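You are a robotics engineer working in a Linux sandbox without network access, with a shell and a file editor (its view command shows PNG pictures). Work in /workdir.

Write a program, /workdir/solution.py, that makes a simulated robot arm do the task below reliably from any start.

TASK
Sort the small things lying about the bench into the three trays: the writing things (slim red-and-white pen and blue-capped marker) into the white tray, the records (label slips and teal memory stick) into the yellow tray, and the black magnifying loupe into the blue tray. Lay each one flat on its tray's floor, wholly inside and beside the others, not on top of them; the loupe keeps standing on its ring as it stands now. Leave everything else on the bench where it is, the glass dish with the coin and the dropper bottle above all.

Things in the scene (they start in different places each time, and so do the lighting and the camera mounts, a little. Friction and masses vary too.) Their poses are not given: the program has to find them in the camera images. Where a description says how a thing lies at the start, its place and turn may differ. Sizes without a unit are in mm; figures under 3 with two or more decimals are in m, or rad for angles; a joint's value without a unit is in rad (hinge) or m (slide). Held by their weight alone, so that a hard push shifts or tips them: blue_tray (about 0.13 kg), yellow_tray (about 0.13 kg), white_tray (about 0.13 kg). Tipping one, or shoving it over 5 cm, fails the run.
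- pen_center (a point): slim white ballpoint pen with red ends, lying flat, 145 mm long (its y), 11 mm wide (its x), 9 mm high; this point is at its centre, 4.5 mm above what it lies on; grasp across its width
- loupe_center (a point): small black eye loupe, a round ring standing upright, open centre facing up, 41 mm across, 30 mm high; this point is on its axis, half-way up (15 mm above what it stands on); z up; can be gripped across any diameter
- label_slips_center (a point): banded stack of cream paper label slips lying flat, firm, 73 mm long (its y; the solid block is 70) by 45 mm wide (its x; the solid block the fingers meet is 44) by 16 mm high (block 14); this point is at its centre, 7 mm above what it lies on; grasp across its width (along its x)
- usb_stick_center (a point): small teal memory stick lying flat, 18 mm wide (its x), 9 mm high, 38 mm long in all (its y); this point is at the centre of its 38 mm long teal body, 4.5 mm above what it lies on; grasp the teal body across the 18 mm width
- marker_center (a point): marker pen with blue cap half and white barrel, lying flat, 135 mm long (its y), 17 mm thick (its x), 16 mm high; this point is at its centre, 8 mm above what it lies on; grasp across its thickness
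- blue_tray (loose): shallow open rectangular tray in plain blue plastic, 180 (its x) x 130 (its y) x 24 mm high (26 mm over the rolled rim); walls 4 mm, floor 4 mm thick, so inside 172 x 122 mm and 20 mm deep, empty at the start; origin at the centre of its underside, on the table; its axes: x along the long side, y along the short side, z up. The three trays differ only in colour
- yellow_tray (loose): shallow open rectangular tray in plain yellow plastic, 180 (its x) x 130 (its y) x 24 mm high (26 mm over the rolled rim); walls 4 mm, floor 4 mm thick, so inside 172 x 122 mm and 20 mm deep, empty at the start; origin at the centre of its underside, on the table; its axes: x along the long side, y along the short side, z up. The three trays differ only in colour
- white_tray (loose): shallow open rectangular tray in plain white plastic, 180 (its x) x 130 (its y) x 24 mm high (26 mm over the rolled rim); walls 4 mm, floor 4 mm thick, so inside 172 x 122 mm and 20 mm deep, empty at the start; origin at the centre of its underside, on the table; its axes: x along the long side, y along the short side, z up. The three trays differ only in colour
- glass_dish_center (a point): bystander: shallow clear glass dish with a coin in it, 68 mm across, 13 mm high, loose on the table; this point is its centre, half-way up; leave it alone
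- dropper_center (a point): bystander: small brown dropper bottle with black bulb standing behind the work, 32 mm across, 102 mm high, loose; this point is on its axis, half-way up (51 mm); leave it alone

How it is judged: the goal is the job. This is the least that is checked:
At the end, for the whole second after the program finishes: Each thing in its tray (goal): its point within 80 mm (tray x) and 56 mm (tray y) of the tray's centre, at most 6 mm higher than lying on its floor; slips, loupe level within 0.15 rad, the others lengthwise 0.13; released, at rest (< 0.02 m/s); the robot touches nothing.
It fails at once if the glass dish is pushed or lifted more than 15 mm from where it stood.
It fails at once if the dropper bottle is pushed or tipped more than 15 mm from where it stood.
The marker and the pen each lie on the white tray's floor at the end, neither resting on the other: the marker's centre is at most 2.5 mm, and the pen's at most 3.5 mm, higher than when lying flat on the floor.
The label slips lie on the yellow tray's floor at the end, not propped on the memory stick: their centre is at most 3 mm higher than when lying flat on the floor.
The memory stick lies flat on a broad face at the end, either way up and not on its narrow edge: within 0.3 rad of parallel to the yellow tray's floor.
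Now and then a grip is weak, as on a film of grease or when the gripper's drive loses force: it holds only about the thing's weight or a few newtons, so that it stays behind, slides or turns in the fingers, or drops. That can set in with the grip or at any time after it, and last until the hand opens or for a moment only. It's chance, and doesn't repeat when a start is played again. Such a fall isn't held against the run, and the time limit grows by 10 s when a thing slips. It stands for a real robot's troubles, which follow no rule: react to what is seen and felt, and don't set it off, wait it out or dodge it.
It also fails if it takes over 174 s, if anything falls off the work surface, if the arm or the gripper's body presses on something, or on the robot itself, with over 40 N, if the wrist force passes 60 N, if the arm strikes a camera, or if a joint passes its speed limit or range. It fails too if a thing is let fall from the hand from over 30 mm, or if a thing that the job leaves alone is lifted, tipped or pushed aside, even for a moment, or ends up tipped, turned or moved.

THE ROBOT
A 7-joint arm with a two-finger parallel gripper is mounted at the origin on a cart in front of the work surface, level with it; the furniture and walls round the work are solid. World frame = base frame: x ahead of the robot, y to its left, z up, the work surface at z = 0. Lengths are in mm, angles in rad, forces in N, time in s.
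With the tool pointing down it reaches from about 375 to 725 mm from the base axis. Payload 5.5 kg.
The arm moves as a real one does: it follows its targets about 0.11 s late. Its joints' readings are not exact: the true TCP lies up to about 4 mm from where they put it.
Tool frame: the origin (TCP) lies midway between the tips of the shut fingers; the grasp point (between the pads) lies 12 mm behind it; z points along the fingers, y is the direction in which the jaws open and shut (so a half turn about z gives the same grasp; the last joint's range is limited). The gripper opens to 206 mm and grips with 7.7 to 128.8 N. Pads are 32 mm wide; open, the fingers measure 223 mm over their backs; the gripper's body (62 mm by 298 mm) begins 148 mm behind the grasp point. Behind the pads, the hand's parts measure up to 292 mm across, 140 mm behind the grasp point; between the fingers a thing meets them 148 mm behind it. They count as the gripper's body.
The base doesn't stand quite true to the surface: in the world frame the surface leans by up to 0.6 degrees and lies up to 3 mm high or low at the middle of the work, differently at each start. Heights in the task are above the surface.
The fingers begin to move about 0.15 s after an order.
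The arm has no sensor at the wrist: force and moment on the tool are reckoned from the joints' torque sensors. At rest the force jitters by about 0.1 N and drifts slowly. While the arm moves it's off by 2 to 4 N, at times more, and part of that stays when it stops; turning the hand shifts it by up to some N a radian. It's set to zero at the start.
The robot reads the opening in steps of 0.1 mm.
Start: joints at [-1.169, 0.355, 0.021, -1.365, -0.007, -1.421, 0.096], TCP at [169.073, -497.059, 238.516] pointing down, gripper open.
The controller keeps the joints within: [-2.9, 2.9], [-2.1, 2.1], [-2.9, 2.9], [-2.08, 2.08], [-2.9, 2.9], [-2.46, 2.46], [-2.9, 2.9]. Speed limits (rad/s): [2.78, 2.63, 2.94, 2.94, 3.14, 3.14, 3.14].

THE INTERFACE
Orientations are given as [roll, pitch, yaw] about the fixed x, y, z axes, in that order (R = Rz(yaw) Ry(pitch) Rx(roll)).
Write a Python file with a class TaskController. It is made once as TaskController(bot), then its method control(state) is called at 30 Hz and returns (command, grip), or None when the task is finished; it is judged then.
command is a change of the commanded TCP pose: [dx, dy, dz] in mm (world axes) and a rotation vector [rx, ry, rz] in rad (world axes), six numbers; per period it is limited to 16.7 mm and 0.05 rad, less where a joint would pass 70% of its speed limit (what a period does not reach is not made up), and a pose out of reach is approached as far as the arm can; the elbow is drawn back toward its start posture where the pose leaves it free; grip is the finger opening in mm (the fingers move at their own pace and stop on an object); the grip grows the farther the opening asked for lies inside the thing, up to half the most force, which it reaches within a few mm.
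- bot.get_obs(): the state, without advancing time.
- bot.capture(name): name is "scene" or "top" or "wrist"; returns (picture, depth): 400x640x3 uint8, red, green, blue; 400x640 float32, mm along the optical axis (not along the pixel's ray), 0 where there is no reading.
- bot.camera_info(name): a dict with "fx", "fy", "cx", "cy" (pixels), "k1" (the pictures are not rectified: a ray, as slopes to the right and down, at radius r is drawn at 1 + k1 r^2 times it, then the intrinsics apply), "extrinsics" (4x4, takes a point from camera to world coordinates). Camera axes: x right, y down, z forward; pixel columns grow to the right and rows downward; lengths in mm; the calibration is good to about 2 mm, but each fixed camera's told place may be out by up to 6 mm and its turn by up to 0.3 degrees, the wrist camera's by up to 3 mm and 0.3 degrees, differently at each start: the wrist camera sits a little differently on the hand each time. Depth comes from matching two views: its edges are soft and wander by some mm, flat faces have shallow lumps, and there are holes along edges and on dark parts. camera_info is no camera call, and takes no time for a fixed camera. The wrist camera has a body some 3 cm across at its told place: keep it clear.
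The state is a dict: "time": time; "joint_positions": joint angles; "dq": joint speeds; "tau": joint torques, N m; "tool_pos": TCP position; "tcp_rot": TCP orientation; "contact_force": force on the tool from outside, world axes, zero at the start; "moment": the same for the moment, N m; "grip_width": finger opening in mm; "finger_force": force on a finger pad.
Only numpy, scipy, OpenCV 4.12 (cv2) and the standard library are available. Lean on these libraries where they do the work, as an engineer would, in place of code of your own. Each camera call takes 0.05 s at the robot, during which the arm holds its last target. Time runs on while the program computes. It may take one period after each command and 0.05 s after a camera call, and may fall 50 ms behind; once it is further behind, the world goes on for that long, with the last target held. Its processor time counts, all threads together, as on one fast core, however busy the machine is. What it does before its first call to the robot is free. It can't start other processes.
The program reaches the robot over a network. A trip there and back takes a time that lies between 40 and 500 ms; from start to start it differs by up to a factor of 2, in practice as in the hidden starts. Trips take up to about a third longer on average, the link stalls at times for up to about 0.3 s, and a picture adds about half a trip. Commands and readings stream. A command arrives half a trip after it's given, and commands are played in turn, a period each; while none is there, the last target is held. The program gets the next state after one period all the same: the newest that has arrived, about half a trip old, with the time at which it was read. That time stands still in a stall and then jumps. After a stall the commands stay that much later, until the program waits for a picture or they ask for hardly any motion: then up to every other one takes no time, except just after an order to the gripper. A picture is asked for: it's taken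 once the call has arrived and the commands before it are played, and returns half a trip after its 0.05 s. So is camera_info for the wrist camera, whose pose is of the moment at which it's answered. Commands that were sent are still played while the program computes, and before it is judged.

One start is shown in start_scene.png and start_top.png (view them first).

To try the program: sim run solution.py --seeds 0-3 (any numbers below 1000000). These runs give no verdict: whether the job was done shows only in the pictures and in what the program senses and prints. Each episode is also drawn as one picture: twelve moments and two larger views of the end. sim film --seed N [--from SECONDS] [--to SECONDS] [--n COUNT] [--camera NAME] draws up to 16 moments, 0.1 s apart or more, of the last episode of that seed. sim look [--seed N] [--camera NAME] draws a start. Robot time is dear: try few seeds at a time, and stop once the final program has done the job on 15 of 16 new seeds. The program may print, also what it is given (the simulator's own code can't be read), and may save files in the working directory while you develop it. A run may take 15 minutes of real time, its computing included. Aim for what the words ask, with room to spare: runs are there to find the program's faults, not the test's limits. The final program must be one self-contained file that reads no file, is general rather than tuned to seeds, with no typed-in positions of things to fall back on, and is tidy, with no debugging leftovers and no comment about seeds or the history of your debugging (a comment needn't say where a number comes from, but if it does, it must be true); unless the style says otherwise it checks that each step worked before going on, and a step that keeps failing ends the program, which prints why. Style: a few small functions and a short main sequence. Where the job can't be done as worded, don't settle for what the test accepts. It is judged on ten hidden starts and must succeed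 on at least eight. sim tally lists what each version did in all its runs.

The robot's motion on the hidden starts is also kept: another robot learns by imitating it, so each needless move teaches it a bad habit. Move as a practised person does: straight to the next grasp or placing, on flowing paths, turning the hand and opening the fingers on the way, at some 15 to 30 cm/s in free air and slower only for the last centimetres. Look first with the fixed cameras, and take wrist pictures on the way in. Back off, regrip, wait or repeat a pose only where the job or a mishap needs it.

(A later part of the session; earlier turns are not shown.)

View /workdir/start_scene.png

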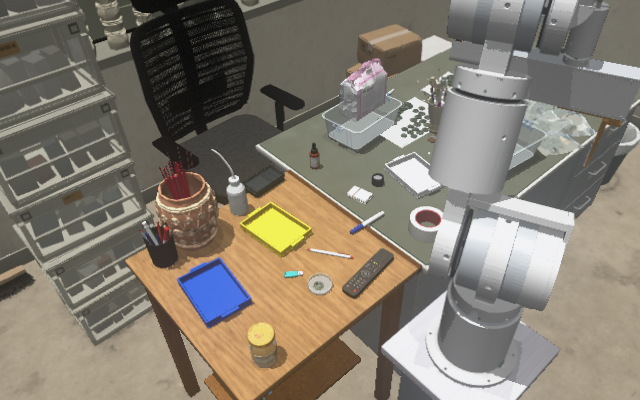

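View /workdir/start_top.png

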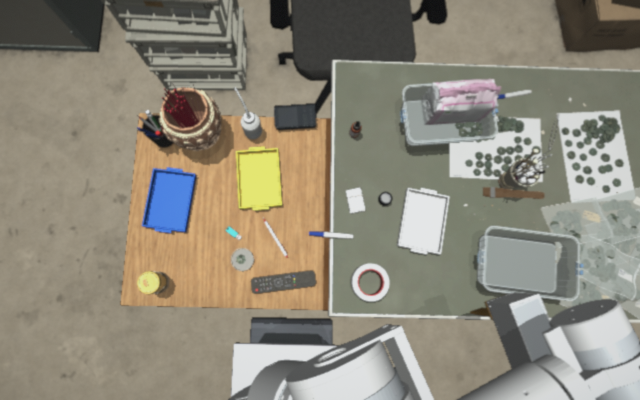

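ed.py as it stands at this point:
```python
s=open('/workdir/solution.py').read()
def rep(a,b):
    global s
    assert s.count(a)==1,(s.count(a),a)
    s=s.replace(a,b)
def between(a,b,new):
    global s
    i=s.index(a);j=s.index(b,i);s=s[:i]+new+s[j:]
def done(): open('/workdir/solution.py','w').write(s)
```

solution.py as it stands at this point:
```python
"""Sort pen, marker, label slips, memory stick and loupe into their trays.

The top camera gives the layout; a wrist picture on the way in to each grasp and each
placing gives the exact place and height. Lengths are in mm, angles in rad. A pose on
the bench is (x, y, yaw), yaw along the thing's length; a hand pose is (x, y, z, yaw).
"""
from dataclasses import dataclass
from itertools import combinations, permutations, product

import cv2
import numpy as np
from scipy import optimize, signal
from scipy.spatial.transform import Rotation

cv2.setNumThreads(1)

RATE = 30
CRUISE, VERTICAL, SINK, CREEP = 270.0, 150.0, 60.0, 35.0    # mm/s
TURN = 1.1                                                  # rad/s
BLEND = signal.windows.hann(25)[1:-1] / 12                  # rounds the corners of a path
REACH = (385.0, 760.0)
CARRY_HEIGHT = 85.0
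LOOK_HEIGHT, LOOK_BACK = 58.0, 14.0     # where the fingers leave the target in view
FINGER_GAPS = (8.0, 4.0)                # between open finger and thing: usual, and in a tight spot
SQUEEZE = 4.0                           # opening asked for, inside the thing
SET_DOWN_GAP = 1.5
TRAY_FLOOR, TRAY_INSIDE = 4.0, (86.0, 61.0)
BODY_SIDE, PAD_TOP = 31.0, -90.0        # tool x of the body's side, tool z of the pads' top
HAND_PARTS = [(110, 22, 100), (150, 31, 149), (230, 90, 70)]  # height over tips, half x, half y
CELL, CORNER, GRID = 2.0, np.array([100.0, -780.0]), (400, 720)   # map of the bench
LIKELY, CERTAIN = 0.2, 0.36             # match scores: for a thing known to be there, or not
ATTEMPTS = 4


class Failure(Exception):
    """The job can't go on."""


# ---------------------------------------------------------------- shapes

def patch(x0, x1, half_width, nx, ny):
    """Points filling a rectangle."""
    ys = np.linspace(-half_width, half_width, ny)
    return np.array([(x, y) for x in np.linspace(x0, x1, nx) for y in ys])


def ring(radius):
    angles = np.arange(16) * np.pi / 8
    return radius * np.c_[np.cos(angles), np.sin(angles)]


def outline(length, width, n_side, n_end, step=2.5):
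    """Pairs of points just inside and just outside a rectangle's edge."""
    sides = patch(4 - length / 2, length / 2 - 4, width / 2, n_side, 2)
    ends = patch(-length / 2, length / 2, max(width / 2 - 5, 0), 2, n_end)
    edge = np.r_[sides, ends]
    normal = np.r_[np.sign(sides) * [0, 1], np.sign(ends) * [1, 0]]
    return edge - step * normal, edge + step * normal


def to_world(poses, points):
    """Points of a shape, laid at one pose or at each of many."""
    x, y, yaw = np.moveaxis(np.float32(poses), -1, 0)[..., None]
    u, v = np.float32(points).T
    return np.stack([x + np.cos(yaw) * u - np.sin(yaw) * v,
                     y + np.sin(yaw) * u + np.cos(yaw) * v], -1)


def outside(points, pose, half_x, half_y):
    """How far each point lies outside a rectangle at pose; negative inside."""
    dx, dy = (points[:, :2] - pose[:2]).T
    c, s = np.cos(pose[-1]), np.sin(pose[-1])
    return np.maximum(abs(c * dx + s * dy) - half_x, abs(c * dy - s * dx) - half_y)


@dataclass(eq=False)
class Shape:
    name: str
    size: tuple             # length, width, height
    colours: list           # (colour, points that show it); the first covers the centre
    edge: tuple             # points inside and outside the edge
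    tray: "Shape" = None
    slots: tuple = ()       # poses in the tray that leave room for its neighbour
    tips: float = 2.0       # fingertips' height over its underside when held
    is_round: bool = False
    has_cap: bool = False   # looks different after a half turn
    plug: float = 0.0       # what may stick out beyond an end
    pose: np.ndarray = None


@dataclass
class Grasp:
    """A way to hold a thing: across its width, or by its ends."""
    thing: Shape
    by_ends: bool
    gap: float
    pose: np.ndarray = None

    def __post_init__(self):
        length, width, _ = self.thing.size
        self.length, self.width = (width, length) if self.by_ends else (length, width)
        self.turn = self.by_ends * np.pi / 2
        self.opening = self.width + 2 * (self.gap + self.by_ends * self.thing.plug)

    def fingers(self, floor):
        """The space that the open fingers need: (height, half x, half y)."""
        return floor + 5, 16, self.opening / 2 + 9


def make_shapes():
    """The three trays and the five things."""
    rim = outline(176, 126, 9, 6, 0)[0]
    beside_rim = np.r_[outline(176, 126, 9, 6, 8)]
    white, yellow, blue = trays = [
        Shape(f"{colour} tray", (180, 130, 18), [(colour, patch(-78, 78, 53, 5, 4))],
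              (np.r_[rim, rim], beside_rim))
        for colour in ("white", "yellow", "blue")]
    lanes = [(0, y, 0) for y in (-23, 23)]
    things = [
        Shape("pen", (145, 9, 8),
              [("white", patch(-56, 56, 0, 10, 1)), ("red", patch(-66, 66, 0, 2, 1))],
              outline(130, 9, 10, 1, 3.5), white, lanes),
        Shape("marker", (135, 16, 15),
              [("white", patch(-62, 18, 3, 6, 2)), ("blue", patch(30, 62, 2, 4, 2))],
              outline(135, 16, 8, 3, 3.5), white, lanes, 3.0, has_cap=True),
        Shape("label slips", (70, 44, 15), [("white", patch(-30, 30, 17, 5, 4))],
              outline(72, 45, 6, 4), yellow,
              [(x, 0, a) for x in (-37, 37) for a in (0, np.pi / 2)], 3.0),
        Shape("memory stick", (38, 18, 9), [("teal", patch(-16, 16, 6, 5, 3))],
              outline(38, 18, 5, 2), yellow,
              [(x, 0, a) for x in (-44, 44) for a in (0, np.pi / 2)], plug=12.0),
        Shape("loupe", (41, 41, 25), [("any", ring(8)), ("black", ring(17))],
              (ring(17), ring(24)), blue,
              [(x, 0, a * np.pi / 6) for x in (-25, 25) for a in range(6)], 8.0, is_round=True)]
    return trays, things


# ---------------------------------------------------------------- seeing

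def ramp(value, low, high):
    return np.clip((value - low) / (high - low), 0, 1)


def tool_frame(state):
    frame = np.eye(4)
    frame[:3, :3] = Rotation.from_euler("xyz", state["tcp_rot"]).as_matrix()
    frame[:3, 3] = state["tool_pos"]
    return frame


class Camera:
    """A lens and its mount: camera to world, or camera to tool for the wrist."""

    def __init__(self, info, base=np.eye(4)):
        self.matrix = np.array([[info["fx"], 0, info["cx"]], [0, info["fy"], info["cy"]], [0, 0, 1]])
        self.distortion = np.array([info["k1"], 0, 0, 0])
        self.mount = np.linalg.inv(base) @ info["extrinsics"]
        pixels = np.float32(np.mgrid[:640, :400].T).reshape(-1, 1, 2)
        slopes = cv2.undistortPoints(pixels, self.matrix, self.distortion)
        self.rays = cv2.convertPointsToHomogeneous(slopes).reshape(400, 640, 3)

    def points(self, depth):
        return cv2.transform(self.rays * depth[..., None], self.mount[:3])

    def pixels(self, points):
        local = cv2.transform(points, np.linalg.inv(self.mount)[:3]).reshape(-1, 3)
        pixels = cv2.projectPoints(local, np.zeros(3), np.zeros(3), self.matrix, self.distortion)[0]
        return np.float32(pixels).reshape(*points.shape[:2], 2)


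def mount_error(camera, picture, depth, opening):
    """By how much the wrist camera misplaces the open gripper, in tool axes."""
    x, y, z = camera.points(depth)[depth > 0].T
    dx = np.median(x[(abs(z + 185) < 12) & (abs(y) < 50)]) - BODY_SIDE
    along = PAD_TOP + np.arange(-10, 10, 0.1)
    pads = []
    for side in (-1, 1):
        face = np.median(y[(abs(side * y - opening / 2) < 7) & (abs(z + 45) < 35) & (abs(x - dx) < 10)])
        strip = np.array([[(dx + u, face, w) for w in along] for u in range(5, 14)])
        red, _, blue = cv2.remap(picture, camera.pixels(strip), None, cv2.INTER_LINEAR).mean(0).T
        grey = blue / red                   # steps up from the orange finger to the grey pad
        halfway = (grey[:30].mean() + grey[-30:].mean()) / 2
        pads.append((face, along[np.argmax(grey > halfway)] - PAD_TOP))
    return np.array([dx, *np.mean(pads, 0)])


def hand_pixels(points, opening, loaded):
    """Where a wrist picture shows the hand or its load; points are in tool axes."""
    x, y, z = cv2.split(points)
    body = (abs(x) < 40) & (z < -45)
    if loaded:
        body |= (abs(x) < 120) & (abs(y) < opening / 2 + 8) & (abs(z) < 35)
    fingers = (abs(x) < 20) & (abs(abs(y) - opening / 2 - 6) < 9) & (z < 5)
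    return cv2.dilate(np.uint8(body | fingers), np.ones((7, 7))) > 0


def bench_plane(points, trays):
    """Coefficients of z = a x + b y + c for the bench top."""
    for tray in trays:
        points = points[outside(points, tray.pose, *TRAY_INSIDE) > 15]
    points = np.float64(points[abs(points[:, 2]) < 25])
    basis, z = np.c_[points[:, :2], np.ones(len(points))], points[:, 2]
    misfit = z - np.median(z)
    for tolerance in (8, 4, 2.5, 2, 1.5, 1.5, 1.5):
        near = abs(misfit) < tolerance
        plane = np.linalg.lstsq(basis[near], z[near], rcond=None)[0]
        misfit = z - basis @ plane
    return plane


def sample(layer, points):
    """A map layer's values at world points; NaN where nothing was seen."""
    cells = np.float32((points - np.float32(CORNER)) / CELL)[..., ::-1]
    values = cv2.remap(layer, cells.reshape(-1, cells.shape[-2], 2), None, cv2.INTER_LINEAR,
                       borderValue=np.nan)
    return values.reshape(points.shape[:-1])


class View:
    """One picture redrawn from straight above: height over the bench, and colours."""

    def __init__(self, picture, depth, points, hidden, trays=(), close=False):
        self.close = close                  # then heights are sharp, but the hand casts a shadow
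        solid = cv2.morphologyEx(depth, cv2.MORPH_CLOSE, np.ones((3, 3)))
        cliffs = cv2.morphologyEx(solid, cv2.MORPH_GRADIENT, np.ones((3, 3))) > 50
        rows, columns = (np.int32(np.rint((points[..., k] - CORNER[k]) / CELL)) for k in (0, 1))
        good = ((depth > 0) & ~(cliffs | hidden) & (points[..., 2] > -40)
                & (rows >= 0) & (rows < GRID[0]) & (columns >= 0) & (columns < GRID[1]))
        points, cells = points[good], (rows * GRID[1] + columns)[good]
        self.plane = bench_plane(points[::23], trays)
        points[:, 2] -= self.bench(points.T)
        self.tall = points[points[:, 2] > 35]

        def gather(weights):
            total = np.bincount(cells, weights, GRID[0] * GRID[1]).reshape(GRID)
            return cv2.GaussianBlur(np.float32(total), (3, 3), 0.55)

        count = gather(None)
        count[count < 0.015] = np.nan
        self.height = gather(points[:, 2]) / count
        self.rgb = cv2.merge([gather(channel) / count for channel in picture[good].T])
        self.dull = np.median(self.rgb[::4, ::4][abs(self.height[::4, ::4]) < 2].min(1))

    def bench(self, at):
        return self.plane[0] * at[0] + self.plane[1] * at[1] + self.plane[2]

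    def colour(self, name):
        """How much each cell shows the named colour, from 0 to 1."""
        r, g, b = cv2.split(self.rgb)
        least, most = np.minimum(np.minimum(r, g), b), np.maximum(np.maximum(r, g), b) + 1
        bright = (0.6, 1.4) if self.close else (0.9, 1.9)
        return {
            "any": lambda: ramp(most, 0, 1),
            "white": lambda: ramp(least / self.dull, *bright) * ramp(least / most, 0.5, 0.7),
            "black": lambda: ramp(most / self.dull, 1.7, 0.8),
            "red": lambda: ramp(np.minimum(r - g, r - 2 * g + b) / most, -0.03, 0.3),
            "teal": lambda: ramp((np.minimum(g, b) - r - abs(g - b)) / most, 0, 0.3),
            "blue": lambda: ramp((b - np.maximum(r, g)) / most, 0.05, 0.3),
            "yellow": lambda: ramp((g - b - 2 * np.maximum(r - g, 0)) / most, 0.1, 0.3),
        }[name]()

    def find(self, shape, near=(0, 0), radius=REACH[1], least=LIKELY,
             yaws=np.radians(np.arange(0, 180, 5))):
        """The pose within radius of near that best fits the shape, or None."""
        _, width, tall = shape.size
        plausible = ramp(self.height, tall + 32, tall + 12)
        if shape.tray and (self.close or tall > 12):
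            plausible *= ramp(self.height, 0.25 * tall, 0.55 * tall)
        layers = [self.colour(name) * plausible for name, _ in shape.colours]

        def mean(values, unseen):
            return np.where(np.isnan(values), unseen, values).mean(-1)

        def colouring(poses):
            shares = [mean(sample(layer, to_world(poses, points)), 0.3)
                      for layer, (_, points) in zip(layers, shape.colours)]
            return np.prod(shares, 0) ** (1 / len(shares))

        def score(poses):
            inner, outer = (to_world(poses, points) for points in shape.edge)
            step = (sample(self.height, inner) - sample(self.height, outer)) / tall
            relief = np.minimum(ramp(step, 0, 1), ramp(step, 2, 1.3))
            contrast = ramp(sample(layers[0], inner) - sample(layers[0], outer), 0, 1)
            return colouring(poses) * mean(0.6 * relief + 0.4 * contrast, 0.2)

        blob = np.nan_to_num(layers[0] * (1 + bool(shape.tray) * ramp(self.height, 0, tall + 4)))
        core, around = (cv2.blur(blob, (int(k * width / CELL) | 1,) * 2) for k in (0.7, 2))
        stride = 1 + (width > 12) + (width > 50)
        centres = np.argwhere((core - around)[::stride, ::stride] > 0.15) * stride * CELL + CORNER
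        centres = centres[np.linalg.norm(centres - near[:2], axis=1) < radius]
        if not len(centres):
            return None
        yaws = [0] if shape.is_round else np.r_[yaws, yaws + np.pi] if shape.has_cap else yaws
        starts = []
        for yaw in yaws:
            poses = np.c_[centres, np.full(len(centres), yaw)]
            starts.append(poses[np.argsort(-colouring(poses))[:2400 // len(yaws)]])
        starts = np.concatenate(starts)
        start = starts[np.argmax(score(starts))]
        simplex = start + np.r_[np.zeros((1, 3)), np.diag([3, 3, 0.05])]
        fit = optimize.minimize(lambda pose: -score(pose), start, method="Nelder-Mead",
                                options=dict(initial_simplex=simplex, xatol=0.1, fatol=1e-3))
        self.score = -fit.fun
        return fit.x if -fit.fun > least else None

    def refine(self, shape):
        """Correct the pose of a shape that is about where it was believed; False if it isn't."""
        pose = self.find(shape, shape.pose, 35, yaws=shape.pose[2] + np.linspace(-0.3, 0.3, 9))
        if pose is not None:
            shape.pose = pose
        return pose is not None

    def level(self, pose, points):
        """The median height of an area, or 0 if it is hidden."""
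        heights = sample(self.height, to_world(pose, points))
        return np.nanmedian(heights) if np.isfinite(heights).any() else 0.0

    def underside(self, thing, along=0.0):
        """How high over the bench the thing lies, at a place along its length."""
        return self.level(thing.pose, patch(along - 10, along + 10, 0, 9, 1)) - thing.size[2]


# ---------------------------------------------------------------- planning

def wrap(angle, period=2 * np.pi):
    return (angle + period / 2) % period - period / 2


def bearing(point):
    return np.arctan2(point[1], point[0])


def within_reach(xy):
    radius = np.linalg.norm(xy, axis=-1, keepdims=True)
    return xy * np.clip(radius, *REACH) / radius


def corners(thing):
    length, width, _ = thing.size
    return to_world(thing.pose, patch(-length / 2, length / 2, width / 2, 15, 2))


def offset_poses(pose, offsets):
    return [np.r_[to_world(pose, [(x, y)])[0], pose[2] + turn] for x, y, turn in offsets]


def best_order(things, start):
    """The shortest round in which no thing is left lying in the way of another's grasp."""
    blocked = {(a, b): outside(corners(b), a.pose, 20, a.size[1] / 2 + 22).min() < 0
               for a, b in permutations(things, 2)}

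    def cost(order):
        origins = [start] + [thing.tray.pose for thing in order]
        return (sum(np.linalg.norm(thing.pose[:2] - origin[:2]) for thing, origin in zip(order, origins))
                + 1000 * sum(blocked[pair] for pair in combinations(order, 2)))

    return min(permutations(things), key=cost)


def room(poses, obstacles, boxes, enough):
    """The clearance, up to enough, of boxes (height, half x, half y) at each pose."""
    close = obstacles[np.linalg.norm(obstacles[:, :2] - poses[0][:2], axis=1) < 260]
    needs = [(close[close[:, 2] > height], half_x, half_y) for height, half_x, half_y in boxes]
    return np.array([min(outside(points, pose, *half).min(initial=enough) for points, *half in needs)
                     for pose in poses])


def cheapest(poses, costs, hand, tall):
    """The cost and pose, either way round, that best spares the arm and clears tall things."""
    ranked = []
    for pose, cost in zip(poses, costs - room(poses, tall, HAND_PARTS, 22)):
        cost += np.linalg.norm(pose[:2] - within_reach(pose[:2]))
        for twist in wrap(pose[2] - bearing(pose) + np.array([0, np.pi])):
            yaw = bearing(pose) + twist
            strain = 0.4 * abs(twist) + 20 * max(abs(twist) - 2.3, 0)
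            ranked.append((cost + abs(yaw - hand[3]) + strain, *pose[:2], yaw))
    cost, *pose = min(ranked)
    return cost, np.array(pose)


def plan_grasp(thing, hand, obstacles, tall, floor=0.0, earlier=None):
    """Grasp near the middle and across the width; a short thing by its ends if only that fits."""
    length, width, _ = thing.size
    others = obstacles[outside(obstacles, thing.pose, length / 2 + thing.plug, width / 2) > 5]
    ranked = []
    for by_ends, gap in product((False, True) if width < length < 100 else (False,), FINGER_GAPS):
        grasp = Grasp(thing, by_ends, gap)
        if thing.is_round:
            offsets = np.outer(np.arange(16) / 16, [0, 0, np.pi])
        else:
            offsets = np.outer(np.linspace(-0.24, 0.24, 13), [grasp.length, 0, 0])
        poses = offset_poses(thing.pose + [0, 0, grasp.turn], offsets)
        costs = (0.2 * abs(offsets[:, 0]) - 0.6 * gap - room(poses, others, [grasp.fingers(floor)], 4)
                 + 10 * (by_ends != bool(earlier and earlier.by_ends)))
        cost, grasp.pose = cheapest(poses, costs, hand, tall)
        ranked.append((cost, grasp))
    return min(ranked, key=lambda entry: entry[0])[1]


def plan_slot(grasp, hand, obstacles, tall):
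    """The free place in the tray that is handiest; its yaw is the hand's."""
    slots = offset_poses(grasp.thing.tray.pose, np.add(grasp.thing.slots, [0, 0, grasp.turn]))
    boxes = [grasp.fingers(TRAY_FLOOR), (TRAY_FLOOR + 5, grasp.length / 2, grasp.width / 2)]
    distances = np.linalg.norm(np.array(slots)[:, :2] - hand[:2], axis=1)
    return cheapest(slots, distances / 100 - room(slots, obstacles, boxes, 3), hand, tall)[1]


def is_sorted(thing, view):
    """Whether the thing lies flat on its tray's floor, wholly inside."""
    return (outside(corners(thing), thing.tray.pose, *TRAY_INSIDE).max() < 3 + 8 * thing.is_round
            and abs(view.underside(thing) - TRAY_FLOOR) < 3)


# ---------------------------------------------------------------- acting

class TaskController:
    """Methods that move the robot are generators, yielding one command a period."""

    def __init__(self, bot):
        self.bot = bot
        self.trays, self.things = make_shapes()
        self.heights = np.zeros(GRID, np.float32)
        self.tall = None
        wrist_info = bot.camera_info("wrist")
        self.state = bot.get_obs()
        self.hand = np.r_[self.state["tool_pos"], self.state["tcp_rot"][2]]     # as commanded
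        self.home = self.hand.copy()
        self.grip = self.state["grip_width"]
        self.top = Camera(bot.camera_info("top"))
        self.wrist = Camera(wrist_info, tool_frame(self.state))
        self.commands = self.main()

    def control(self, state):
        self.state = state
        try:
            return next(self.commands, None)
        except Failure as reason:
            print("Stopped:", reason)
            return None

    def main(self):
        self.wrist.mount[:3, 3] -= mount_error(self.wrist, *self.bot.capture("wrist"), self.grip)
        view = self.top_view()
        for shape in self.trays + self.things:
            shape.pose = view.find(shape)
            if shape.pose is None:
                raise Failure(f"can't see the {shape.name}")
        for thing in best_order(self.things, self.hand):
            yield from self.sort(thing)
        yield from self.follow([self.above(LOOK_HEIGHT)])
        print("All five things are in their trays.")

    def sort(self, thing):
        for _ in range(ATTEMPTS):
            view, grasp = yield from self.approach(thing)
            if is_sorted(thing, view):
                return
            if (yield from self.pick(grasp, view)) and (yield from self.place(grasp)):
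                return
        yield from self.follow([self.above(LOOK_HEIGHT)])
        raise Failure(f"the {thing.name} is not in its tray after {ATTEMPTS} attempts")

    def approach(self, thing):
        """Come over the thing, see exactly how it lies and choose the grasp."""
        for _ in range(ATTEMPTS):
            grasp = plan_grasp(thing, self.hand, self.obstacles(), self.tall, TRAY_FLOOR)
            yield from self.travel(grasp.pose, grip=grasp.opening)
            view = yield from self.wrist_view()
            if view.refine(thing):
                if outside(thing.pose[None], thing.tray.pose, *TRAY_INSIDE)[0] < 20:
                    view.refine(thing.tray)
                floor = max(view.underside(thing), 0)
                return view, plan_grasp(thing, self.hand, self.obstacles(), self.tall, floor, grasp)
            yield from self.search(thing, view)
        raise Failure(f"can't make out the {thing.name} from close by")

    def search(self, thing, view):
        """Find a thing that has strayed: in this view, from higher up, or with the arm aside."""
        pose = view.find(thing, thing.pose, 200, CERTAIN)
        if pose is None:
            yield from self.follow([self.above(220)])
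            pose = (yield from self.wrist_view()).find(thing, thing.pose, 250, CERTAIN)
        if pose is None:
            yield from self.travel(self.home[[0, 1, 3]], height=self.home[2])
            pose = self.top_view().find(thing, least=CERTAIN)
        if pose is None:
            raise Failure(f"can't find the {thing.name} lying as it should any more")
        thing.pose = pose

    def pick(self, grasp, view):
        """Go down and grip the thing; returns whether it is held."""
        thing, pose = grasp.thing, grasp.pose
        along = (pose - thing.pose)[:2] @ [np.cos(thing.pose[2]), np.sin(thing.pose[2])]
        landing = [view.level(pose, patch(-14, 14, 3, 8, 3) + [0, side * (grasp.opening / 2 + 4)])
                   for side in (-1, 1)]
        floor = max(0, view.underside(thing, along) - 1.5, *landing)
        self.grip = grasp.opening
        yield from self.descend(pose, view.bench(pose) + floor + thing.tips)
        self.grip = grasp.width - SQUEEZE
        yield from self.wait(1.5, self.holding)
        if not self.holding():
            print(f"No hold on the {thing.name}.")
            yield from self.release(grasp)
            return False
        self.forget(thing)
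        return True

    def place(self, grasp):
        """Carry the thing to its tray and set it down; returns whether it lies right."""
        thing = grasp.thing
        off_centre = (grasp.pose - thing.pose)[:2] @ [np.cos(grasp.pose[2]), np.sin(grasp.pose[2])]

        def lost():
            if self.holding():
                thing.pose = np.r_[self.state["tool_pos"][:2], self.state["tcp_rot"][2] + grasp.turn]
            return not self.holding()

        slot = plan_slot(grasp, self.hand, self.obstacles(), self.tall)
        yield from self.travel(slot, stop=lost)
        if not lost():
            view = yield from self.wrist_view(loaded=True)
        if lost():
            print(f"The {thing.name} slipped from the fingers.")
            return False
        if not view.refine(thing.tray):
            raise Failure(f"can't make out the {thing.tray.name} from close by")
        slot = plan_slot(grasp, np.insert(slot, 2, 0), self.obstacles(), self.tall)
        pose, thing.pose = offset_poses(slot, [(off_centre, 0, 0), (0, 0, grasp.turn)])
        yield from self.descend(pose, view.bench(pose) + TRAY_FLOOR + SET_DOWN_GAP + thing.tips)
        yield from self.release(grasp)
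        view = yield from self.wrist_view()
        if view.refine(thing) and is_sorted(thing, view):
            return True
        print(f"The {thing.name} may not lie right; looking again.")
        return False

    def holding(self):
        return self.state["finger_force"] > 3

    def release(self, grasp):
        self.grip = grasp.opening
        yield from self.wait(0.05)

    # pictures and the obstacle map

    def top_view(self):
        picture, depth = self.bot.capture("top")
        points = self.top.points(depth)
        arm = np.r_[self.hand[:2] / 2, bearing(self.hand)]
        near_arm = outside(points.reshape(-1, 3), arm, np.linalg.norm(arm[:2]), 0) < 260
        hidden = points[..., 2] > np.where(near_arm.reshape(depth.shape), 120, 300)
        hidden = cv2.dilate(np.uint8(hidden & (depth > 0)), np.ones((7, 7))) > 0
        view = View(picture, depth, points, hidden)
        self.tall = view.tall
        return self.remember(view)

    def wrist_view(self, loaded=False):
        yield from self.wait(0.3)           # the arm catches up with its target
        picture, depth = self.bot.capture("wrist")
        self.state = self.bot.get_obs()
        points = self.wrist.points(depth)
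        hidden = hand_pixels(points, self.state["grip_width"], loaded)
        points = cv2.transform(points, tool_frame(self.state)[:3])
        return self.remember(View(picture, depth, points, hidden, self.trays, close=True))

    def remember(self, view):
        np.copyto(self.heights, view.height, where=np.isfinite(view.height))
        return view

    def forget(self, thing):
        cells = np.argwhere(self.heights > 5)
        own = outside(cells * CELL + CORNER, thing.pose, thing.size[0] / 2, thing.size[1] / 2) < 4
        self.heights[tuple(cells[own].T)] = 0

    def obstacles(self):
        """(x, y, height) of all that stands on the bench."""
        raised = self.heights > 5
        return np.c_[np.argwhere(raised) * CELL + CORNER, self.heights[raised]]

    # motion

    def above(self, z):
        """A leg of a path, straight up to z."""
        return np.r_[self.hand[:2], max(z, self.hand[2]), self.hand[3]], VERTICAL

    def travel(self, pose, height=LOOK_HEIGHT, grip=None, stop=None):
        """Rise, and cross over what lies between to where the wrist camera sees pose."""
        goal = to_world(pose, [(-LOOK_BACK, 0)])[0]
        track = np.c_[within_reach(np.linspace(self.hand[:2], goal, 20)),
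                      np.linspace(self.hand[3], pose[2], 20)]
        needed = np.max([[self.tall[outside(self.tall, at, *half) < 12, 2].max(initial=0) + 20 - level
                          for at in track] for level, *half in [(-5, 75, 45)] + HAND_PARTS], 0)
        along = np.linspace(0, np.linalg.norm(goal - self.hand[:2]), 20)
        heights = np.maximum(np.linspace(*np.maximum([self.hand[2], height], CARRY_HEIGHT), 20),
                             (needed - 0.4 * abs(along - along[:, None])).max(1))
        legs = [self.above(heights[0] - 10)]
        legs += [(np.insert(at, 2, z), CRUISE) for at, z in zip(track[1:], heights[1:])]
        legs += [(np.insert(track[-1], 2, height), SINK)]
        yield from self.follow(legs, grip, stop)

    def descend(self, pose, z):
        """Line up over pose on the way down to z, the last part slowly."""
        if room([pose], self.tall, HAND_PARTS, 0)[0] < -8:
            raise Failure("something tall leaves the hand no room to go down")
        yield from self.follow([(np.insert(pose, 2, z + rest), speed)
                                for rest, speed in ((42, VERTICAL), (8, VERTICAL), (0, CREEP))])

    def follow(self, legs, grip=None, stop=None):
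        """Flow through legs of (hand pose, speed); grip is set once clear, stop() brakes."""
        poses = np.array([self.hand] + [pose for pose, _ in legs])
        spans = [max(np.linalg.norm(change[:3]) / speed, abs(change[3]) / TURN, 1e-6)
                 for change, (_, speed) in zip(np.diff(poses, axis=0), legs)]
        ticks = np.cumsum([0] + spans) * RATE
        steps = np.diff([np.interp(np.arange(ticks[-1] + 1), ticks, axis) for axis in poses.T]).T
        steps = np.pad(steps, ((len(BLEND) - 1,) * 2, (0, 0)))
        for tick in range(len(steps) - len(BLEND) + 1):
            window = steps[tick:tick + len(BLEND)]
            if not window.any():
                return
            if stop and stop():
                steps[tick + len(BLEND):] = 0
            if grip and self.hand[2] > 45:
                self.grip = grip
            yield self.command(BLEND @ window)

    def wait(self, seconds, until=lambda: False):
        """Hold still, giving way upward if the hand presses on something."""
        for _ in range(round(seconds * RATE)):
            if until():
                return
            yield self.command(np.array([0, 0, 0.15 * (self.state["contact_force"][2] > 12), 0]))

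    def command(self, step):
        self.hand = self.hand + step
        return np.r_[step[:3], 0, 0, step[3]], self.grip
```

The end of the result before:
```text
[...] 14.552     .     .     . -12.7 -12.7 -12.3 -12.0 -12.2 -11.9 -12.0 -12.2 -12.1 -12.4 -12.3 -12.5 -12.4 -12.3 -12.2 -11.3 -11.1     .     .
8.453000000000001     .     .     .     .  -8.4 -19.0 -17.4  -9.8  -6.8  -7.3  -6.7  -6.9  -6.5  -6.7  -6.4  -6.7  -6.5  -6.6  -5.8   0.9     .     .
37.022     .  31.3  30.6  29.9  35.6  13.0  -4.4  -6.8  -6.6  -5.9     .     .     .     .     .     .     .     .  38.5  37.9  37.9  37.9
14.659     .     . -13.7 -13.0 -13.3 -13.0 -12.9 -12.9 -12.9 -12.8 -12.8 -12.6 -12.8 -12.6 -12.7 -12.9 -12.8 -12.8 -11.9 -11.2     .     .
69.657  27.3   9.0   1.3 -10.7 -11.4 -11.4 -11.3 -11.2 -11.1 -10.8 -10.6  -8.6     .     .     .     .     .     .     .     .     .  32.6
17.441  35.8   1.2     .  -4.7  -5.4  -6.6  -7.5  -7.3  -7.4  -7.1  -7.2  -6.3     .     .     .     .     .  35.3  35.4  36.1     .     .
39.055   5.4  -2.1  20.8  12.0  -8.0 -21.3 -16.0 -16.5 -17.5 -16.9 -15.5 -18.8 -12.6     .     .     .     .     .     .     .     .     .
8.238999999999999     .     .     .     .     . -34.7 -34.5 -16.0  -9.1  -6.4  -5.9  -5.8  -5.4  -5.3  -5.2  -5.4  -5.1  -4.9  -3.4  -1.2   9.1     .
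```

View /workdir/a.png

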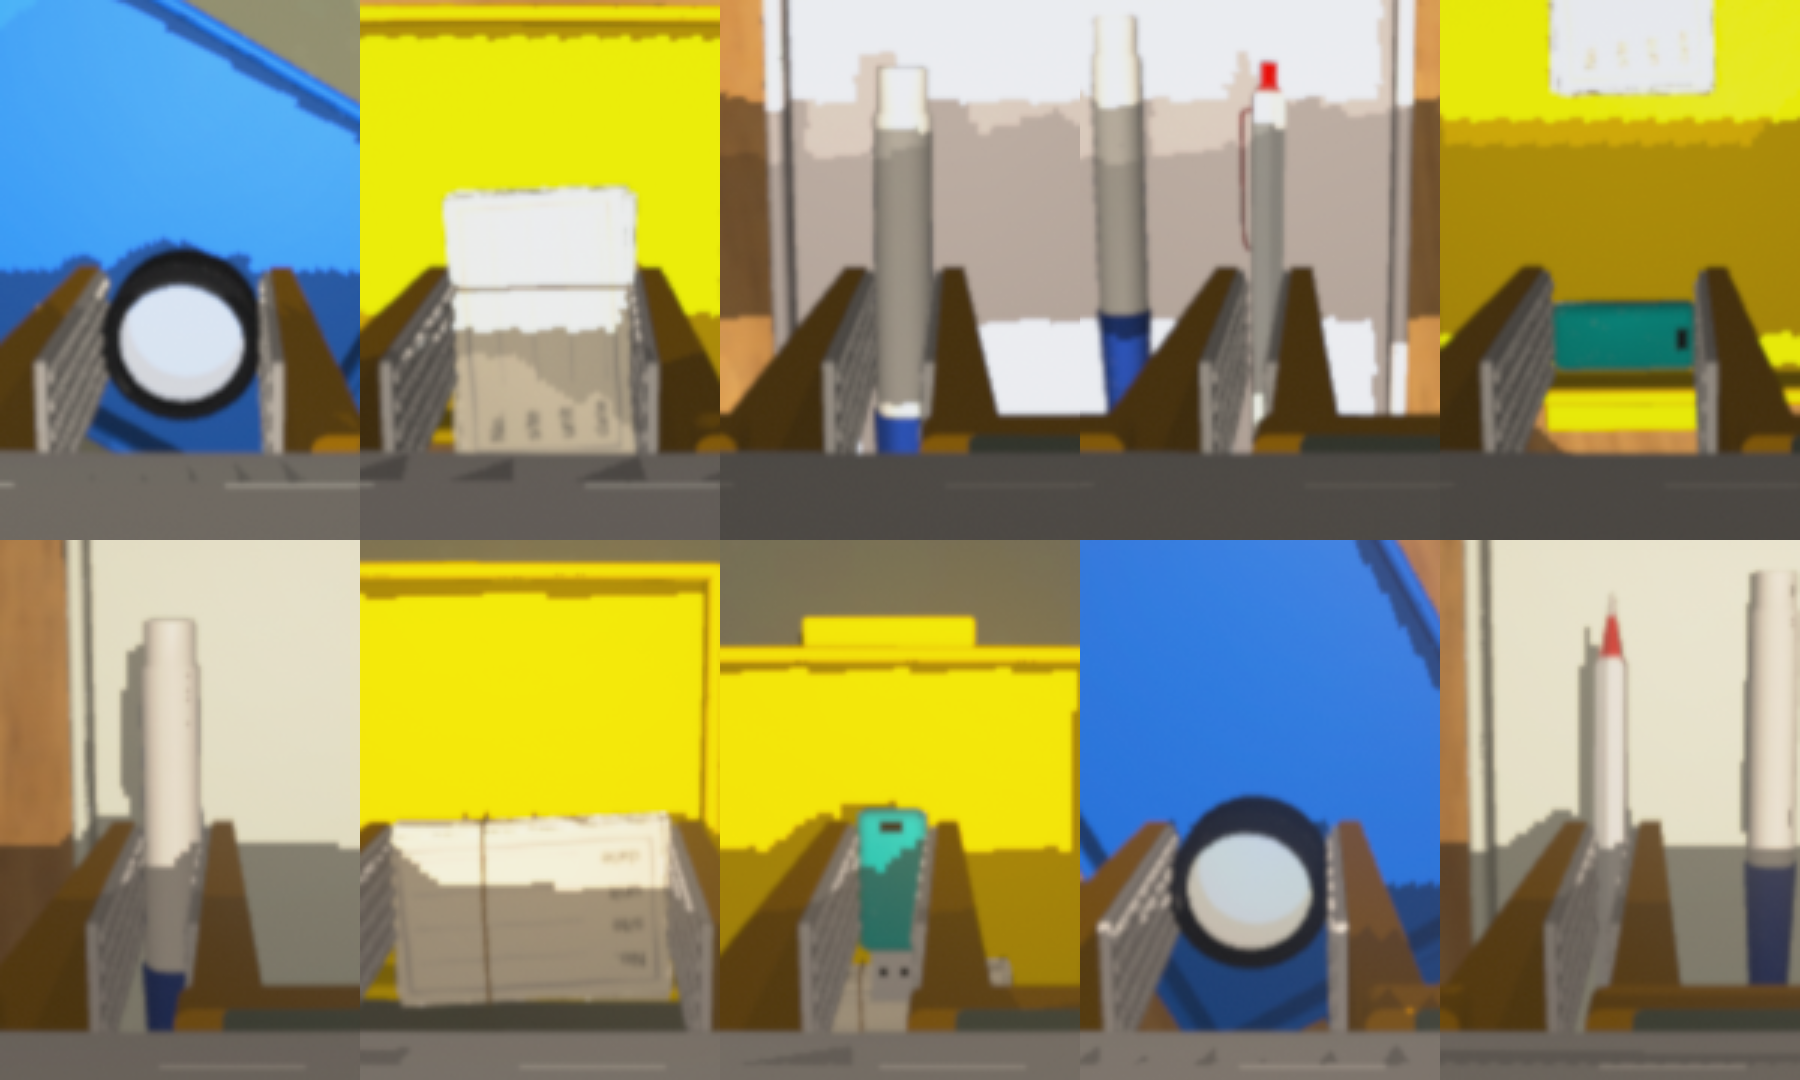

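```bash
cd /workdir; python3 - <<'E'
from ed import *
rep("SQUEEZE = 4.0","SQUEEZE = 6.0");rep("= 0.2, 0.36 ","= 0.15, 0.36")
rep("import optimize, signal","import optimize, signal, stats")
rep("least=LIKELY,\n             yaws=np.radians(np.arange(0, 180, 5))):","least=LIKELY):")
rep("[0] if shape.is_round else np.r_[yaws, yaws + np.pi] if shape.has_cap else yaws","np.radians(range(0, 1 if shape.is_round else 360 if shape.has_cap else 180, 5))")
rep("def refine(self, shape):","def refine(self, shape, least=LIKELY):")
rep("35, yaws=shape.pose[2] + np.linspace(-0.3, 0.3, 9))","35, least)")
rep("def bench_plane",'''def seat(points, grasp, centre):
    """How the held thing sits, from points in tool axes: its centre's tool x, and its sag."""
    x, y, z = points.reshape(-1, 3).T
    strip = (abs(y) < grasp.width / 5) & (z > -70) & (z < 22) & (abs(x) < grasp.length)
    x, z = x[strip], z[strip]
    clear = (abs(x - centre) < 0.33 * grasp.length) & (x > (12 if grasp.width < 12 else -12))
    if clear.sum() < 10:
        return centre, 6.0
    slope, top = stats.siegelslopes(z[clear][::3], x[clear][::3])
    tilt, half = np.arctan(slope), grasp.length / 2
    if half > 30:
        seen = np.percentile(x[abs(z - top - slope * x) < 6], 99) - half * np.cos(tilt)
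        centre = seen if abs(seen - centre) > 7 else centre
    slid = top + slope * centre + grasp.thing.size[2] - grasp.thing.tips
    return centre, np.clip(slid + half * abs(np.sin(tilt)) - 0.7, 0, 18)


def bench_plane''')
between("    def approach","    def search",'''    def approach(self, thing):
        """Come over the thing, see exactly how it lies and choose the grasp."""
        for _ in range(ATTEMPTS):
            grasp = plan_grasp(thing, self.hand, self.obstacles(), self.tall, TRAY_FLOOR)
            yield from self.travel(grasp.pose, grip=grasp.opening)
            view = yield from self.wrist_view()
            if not view.refine(thing, CERTAIN):
                yield from self.search(thing, view)
                continue
            if outside(thing.pose[None], thing.tray.pose, *TRAY_INSIDE)[0] < 0:
                view.refine(thing.tray)
            floor = max(view.underside(thing), 0)
            grasp = plan_grasp(thing, self.hand, self.obstacles(), self.tall, floor, grasp)
            return view, grasp
        raise Failure(f"can't make out the {thing.name} from close by")

''')
rep('''        self.grip = grasp.opening
        yield from self.descend(pose, view.bench(pose) + floor + thing.tips)
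''','''        if grasp.room < -6:
            raise Failure(f"there is no room for the fingers beside the {thing.name}")
        self.grip = grasp.opening
        yield from self.descend(pose, view.bench(pose) + floor + thing.tips)
''')
between("        self.grip = grasp.width - SQUEEZE","    def place",'''        for _ in range(2):
            self.grip = grasp.width - SQUEEZE
            if (yield from self.wait(1.5, lambda: self.state["finger_force"] > 20)):
                self.forget(thing)
                return True
            print(f"No firm hold on the {thing.name}.")
            missed = not self.holding()
            yield from self.release(grasp)
            if missed:
                break
        return False

''')
rep("    gap: float\n    pose: np.ndarray = None\n","    gap: float\n    pose: np.ndarray = None\n    room: float = None      # clearance of the open fingers\n")
rep('''        costs = (0.2 * abs(offsets[:, 0]) - 0.6 * gap - room(poses, others, [grasp.fingers(floor)], 4)
''','''        fingers = [grasp.fingers(floor)]
        costs = (0.2 * abs(offsets[:, 0]) - 0.6 * gap - room(poses, others, fingers, 4)
''')
rep("        ranked.append((cost, grasp))","        grasp.room, = room([grasp.pose], others, fingers, 4)\n        ranked.append((cost, grasp))")
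rep("off_centre = (grasp.pose - thing.pose)[:2]","centre = (thing.pose - grasp.pose)[:2]")
rep("        pose, thing.pose = offset_poses(slot, [(off_centre, 0, 0)","        centre, sag = seat(self.in_hand, grasp, centre)\n        pose, thing.pose = offset_poses(slot, [(-centre, 0, 0)")
rep("SET_DOWN_GAP + thing.tips)","SET_DOWN_GAP + thing.tips + sag)")
rep('''        return self.state["finger_force"] > 3''','''        """Whether something keeps the fingers apart, however weakly they press."""
        return self.state["grip_width"] > self.grip + 1.5 or self.state["finger_force"] > 1''')
rep("self.wait(0.05)","self.wait(0.2)");rep("self.wait(0.3)  ","self.wait(0.15) ")
rep('''        points = self.wrist.points(depth)
        hidden = hand_pixels(points,''','''        self.in_hand = self.wrist.points(depth)
        hidden = hand_pixels(self.in_hand,''')
rep("cv2.transform(points, tool_frame","cv2.transform(self.in_hand, tool_frame")
rep("        self.tall = None\n","        self.tall = None                    # points of tall things, from the top camera\n        self.in_hand = None                 # the latest wrist picture's points, in tool axes\n")
rep('''            if until():
                return
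            yield self.command(np.array([0, 0, 0.15 * (self.state["contact_force"][2] > 12), 0]))
''','''            if until():
                return True
            yield self.command(np.array([0, 0, 0.15 * (self.state["contact_force"][2] > 12), 0]))
        return False
''')
done()
E
cat >> devtail.py <<'E'
_seat=seat
def seat(p,g,c):
    r=_seat(p,g,c); say('  seat',g.thing.name,'ends',g.by_ends,'gap',g.gap,'room %.1f centre %.1f -> %.1f sag %.1f'%(g.room,c,*r)); return r
E
cat solution.py devtail.py > dev.py; time sim run dev.py --seeds 0,2,3,4,6,7,8,11; grep -h seat runs/*/log.txt | sort
```

```text
seed 0: stopped at 47.90 s: the force at the wrist passed 60 N (47.9 s, 1.32 s of it while the program computed)
  peaks (forces smoothed over 0.04 s; joint_speed as a share of its limit): {'wrist_N': 60.53, 'joint_speed': 0.35}
  printed:
    /workdir/runs/339615
seed 2: ran (62.77 s, 1.32 s of it while the program computed)
  peaks (forces smoothed over 0.04 s; joint_speed as a share of its limit): {'wrist_N': 46.46, 'joint_speed': 0.41}
  printed:
    /workdir/runs/323008
    All five things are in their trays.
seed 3: ran (35.27 s, 0.89 s of it while the program computed)
  peaks (forces smoothed over 0.04 s; joint_speed as a share of its limit): {'wrist_N': 42.57, 'joint_speed': 0.43}
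  printed:
    /workdir/runs/327090
    Stopped: can't make out the yellow tray from close by
seed 4: ran (64.28 s, 0.88 s of it while the program computed)
  peaks (forces smoothed over 0.04 s; joint_speed as a share of its limit): {'wrist_N': 26.61, 'joint_speed': 0.29}
  printed:
    /workdir/runs/349253
    The loupe slipped from the fingers.
    All five things are in their trays.
seed 6: ran (63.26 s, 1.52 s of it while the program computed)
  peaks (forces smoothed over 0.04 s; joint_speed as a share of its limit): {'wrist_N': 55.69, 'joint_speed': 0.44}
  printed:
    /workdir/runs/333363
    All five things are in their trays.
seed 7: stopped at 41.48 s: the force at the wrist passed 60 N (41.48 s, 0.78 s of it while the program computed)
  peaks (forces smoothed over 0.04 s; joint_speed as a share of its limit): {'wrist_N': 63.29, 'joint_speed': 0.28}
  printed:
    /workdir/runs/334176
seed 8: ran (63.64 s, 1.23 s of it while the program computed)
  peaks (forces smoothed over 0.04 s; joint_speed as a share of its limit): {'wrist_N': 16.53, 'joint_speed': 0.44}
  printed:
    /workdir/runs/319392
    The marker slipped from the fingers.
    All five things are in their trays.
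seed 11: ran (60.88 s, 1.17 s of it while the program computed)
  peaks (forces smoothed over 0.04 s; joint_speed as a share of its limit): {'wrist_N': 23.26, 'joint_speed': 0.32}
  printed:
    /workdir/runs/311456
    All five things are in their trays.
seed 0 drawn, picture: /workdir/pics/film_37_0.png
seed 2 drawn, picture: /workdir/pics/film_37_2.png
seed 3 drawn, picture: /workdir/pics/film_37_3.png
seed 4 drawn, picture: /workdir/pics/film_37_4.png
seed 6 drawn, picture: /workdir/pics/film_37_6.png
seed 7 drawn, picture: /workdir/pics/film_37_7.png
seed 8 drawn, picture: /workdir/pics/film_37_8.png
seed 11 drawn, picture: /workdir/pics/film_37_11.png
8 run
  seat label slips ends False gap 8.0 room 4.0 centre -0.0 -> -0.0 sag 0.0
  seat label slips ends False gap 8.0 room 4.0 centre -0.0 -> -0.0 sag 0.6
  seat label slips ends False gap 8.0 room 4.0 centre -0.0 -> -0.0 sag 0.9
  seat label slips ends False gap 8.0 room 4.0 centre -16.8 -> -16.8 sag 1.8
  seat label slips ends False gap 8.0 room 4.0 centre 0.0 -> 0.0 sag 0.5
  seat label slips ends True gap 8.0 room 4.0 centre 0.0 -> 0.0 sag 0.0
  seat label slips ends True gap 8.0 room 4.0 centre 0.0 -> 0.0 sag 0.1
  seat loupe ends False gap 8.0 room 4.0 centre -0.0 -> -0.0 sag 0.0
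  seat loupe ends False gap 8.0 room 4.0 centre -0.0 -> -0.0 sag 1.0
  seat loupe ends False gap 8.0 room 4.0 centre 0.0 -> 0.0 sag 0.0
  seat loupe ends False gap 8.0 room 4.0 centre 0.0 -> 0.0 sag 0.0
  seat loupe ends False gap 8.0 room 4.0 centre 0.0 -> 0.0 sag 0.0
  seat loupe ends False gap 8.0 room 4.0 centre 0.0 -> 0.0 sag 0.2
  seat loupe ends False gap 8.0 room 4.0 centre 0.0 -> 0.0 sag 0.9
  seat marker ends False gap 8.0 room 4.0 centre -0.0 -> -0.0 sag 0.0
  seat marker ends False gap 8.0 room 4.0 centre -0.0 -> -0.0 sag 0.0
  seat marker ends False gap 8.0 room 4.0 centre -0.0 -> -0.0 sag 0.2
  seat marker ends False gap 8.0 room 4.0 centre -0.0 -> -0.0 sag 0.4
  seat marker ends False gap 8.0 room 4.0 centre -5.4 -> -5.4 sag 0.5
  seat marker ends False gap 8.0 room 4.0 centre 0.0 -> 0.0 sag 0.0
  seat marker ends False gap 8.0 room 4.0 centre 0.0 -> 0.0 sag 0.0
  seat memory stick ends False gap 8.0 room 4.0 centre -0.0 -> -0.0 sag 0.0
  seat memory stick ends False gap 8.0 room 4.0 centre -0.0 -> -0.0 sag 0.0
  seat memory stick ends False gap 8.0 room 4.0 centre 0.0 -> 0.0 sag 0.0
  seat memory stick ends False gap 8.0 room 4.0 centre 0.0 -> 0.0 sag 0.0
  seat memory stick ends False gap 8.0 room 4.0 centre 0.0 -> 0.0 sag 0.0
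  seat memory stick ends False gap 8.0 room 4.0 centre 0.0 -> 0.0 sag 0.0
  seat memory stick ends False gap 8.0 room 4.0 centre 0.0 -> 0.0 sag 0.2
  seat memory stick ends True gap 8.0 room 4.0 centre -0.0 -> -0.0 sag 0.0
  seat pen ends False gap 8.0 room 2.9 centre -5.8 -> -5.8 sag 0.0
  seat pen ends False gap 8.0 room 4.0 centre -0.0 -> -0.0 sag 0.0
  seat pen ends False gap 8.0 room 4.0 centre -0.0 -> -0.0 sag 0.1
  seat pen ends False gap 8.0 room 4.0 centre 0.0 -> -7.5 sag 0.1
  seat pen ends False gap 8.0 room 4.0 centre 0.0 -> 0.0 sag 0.0
  seat pen ends False gap 8.0 room 4.0 centre 0.0 -> 0.0 sag 0.0

real	4m25.290s
user	0m0.030s
sys	0m0.015s
```

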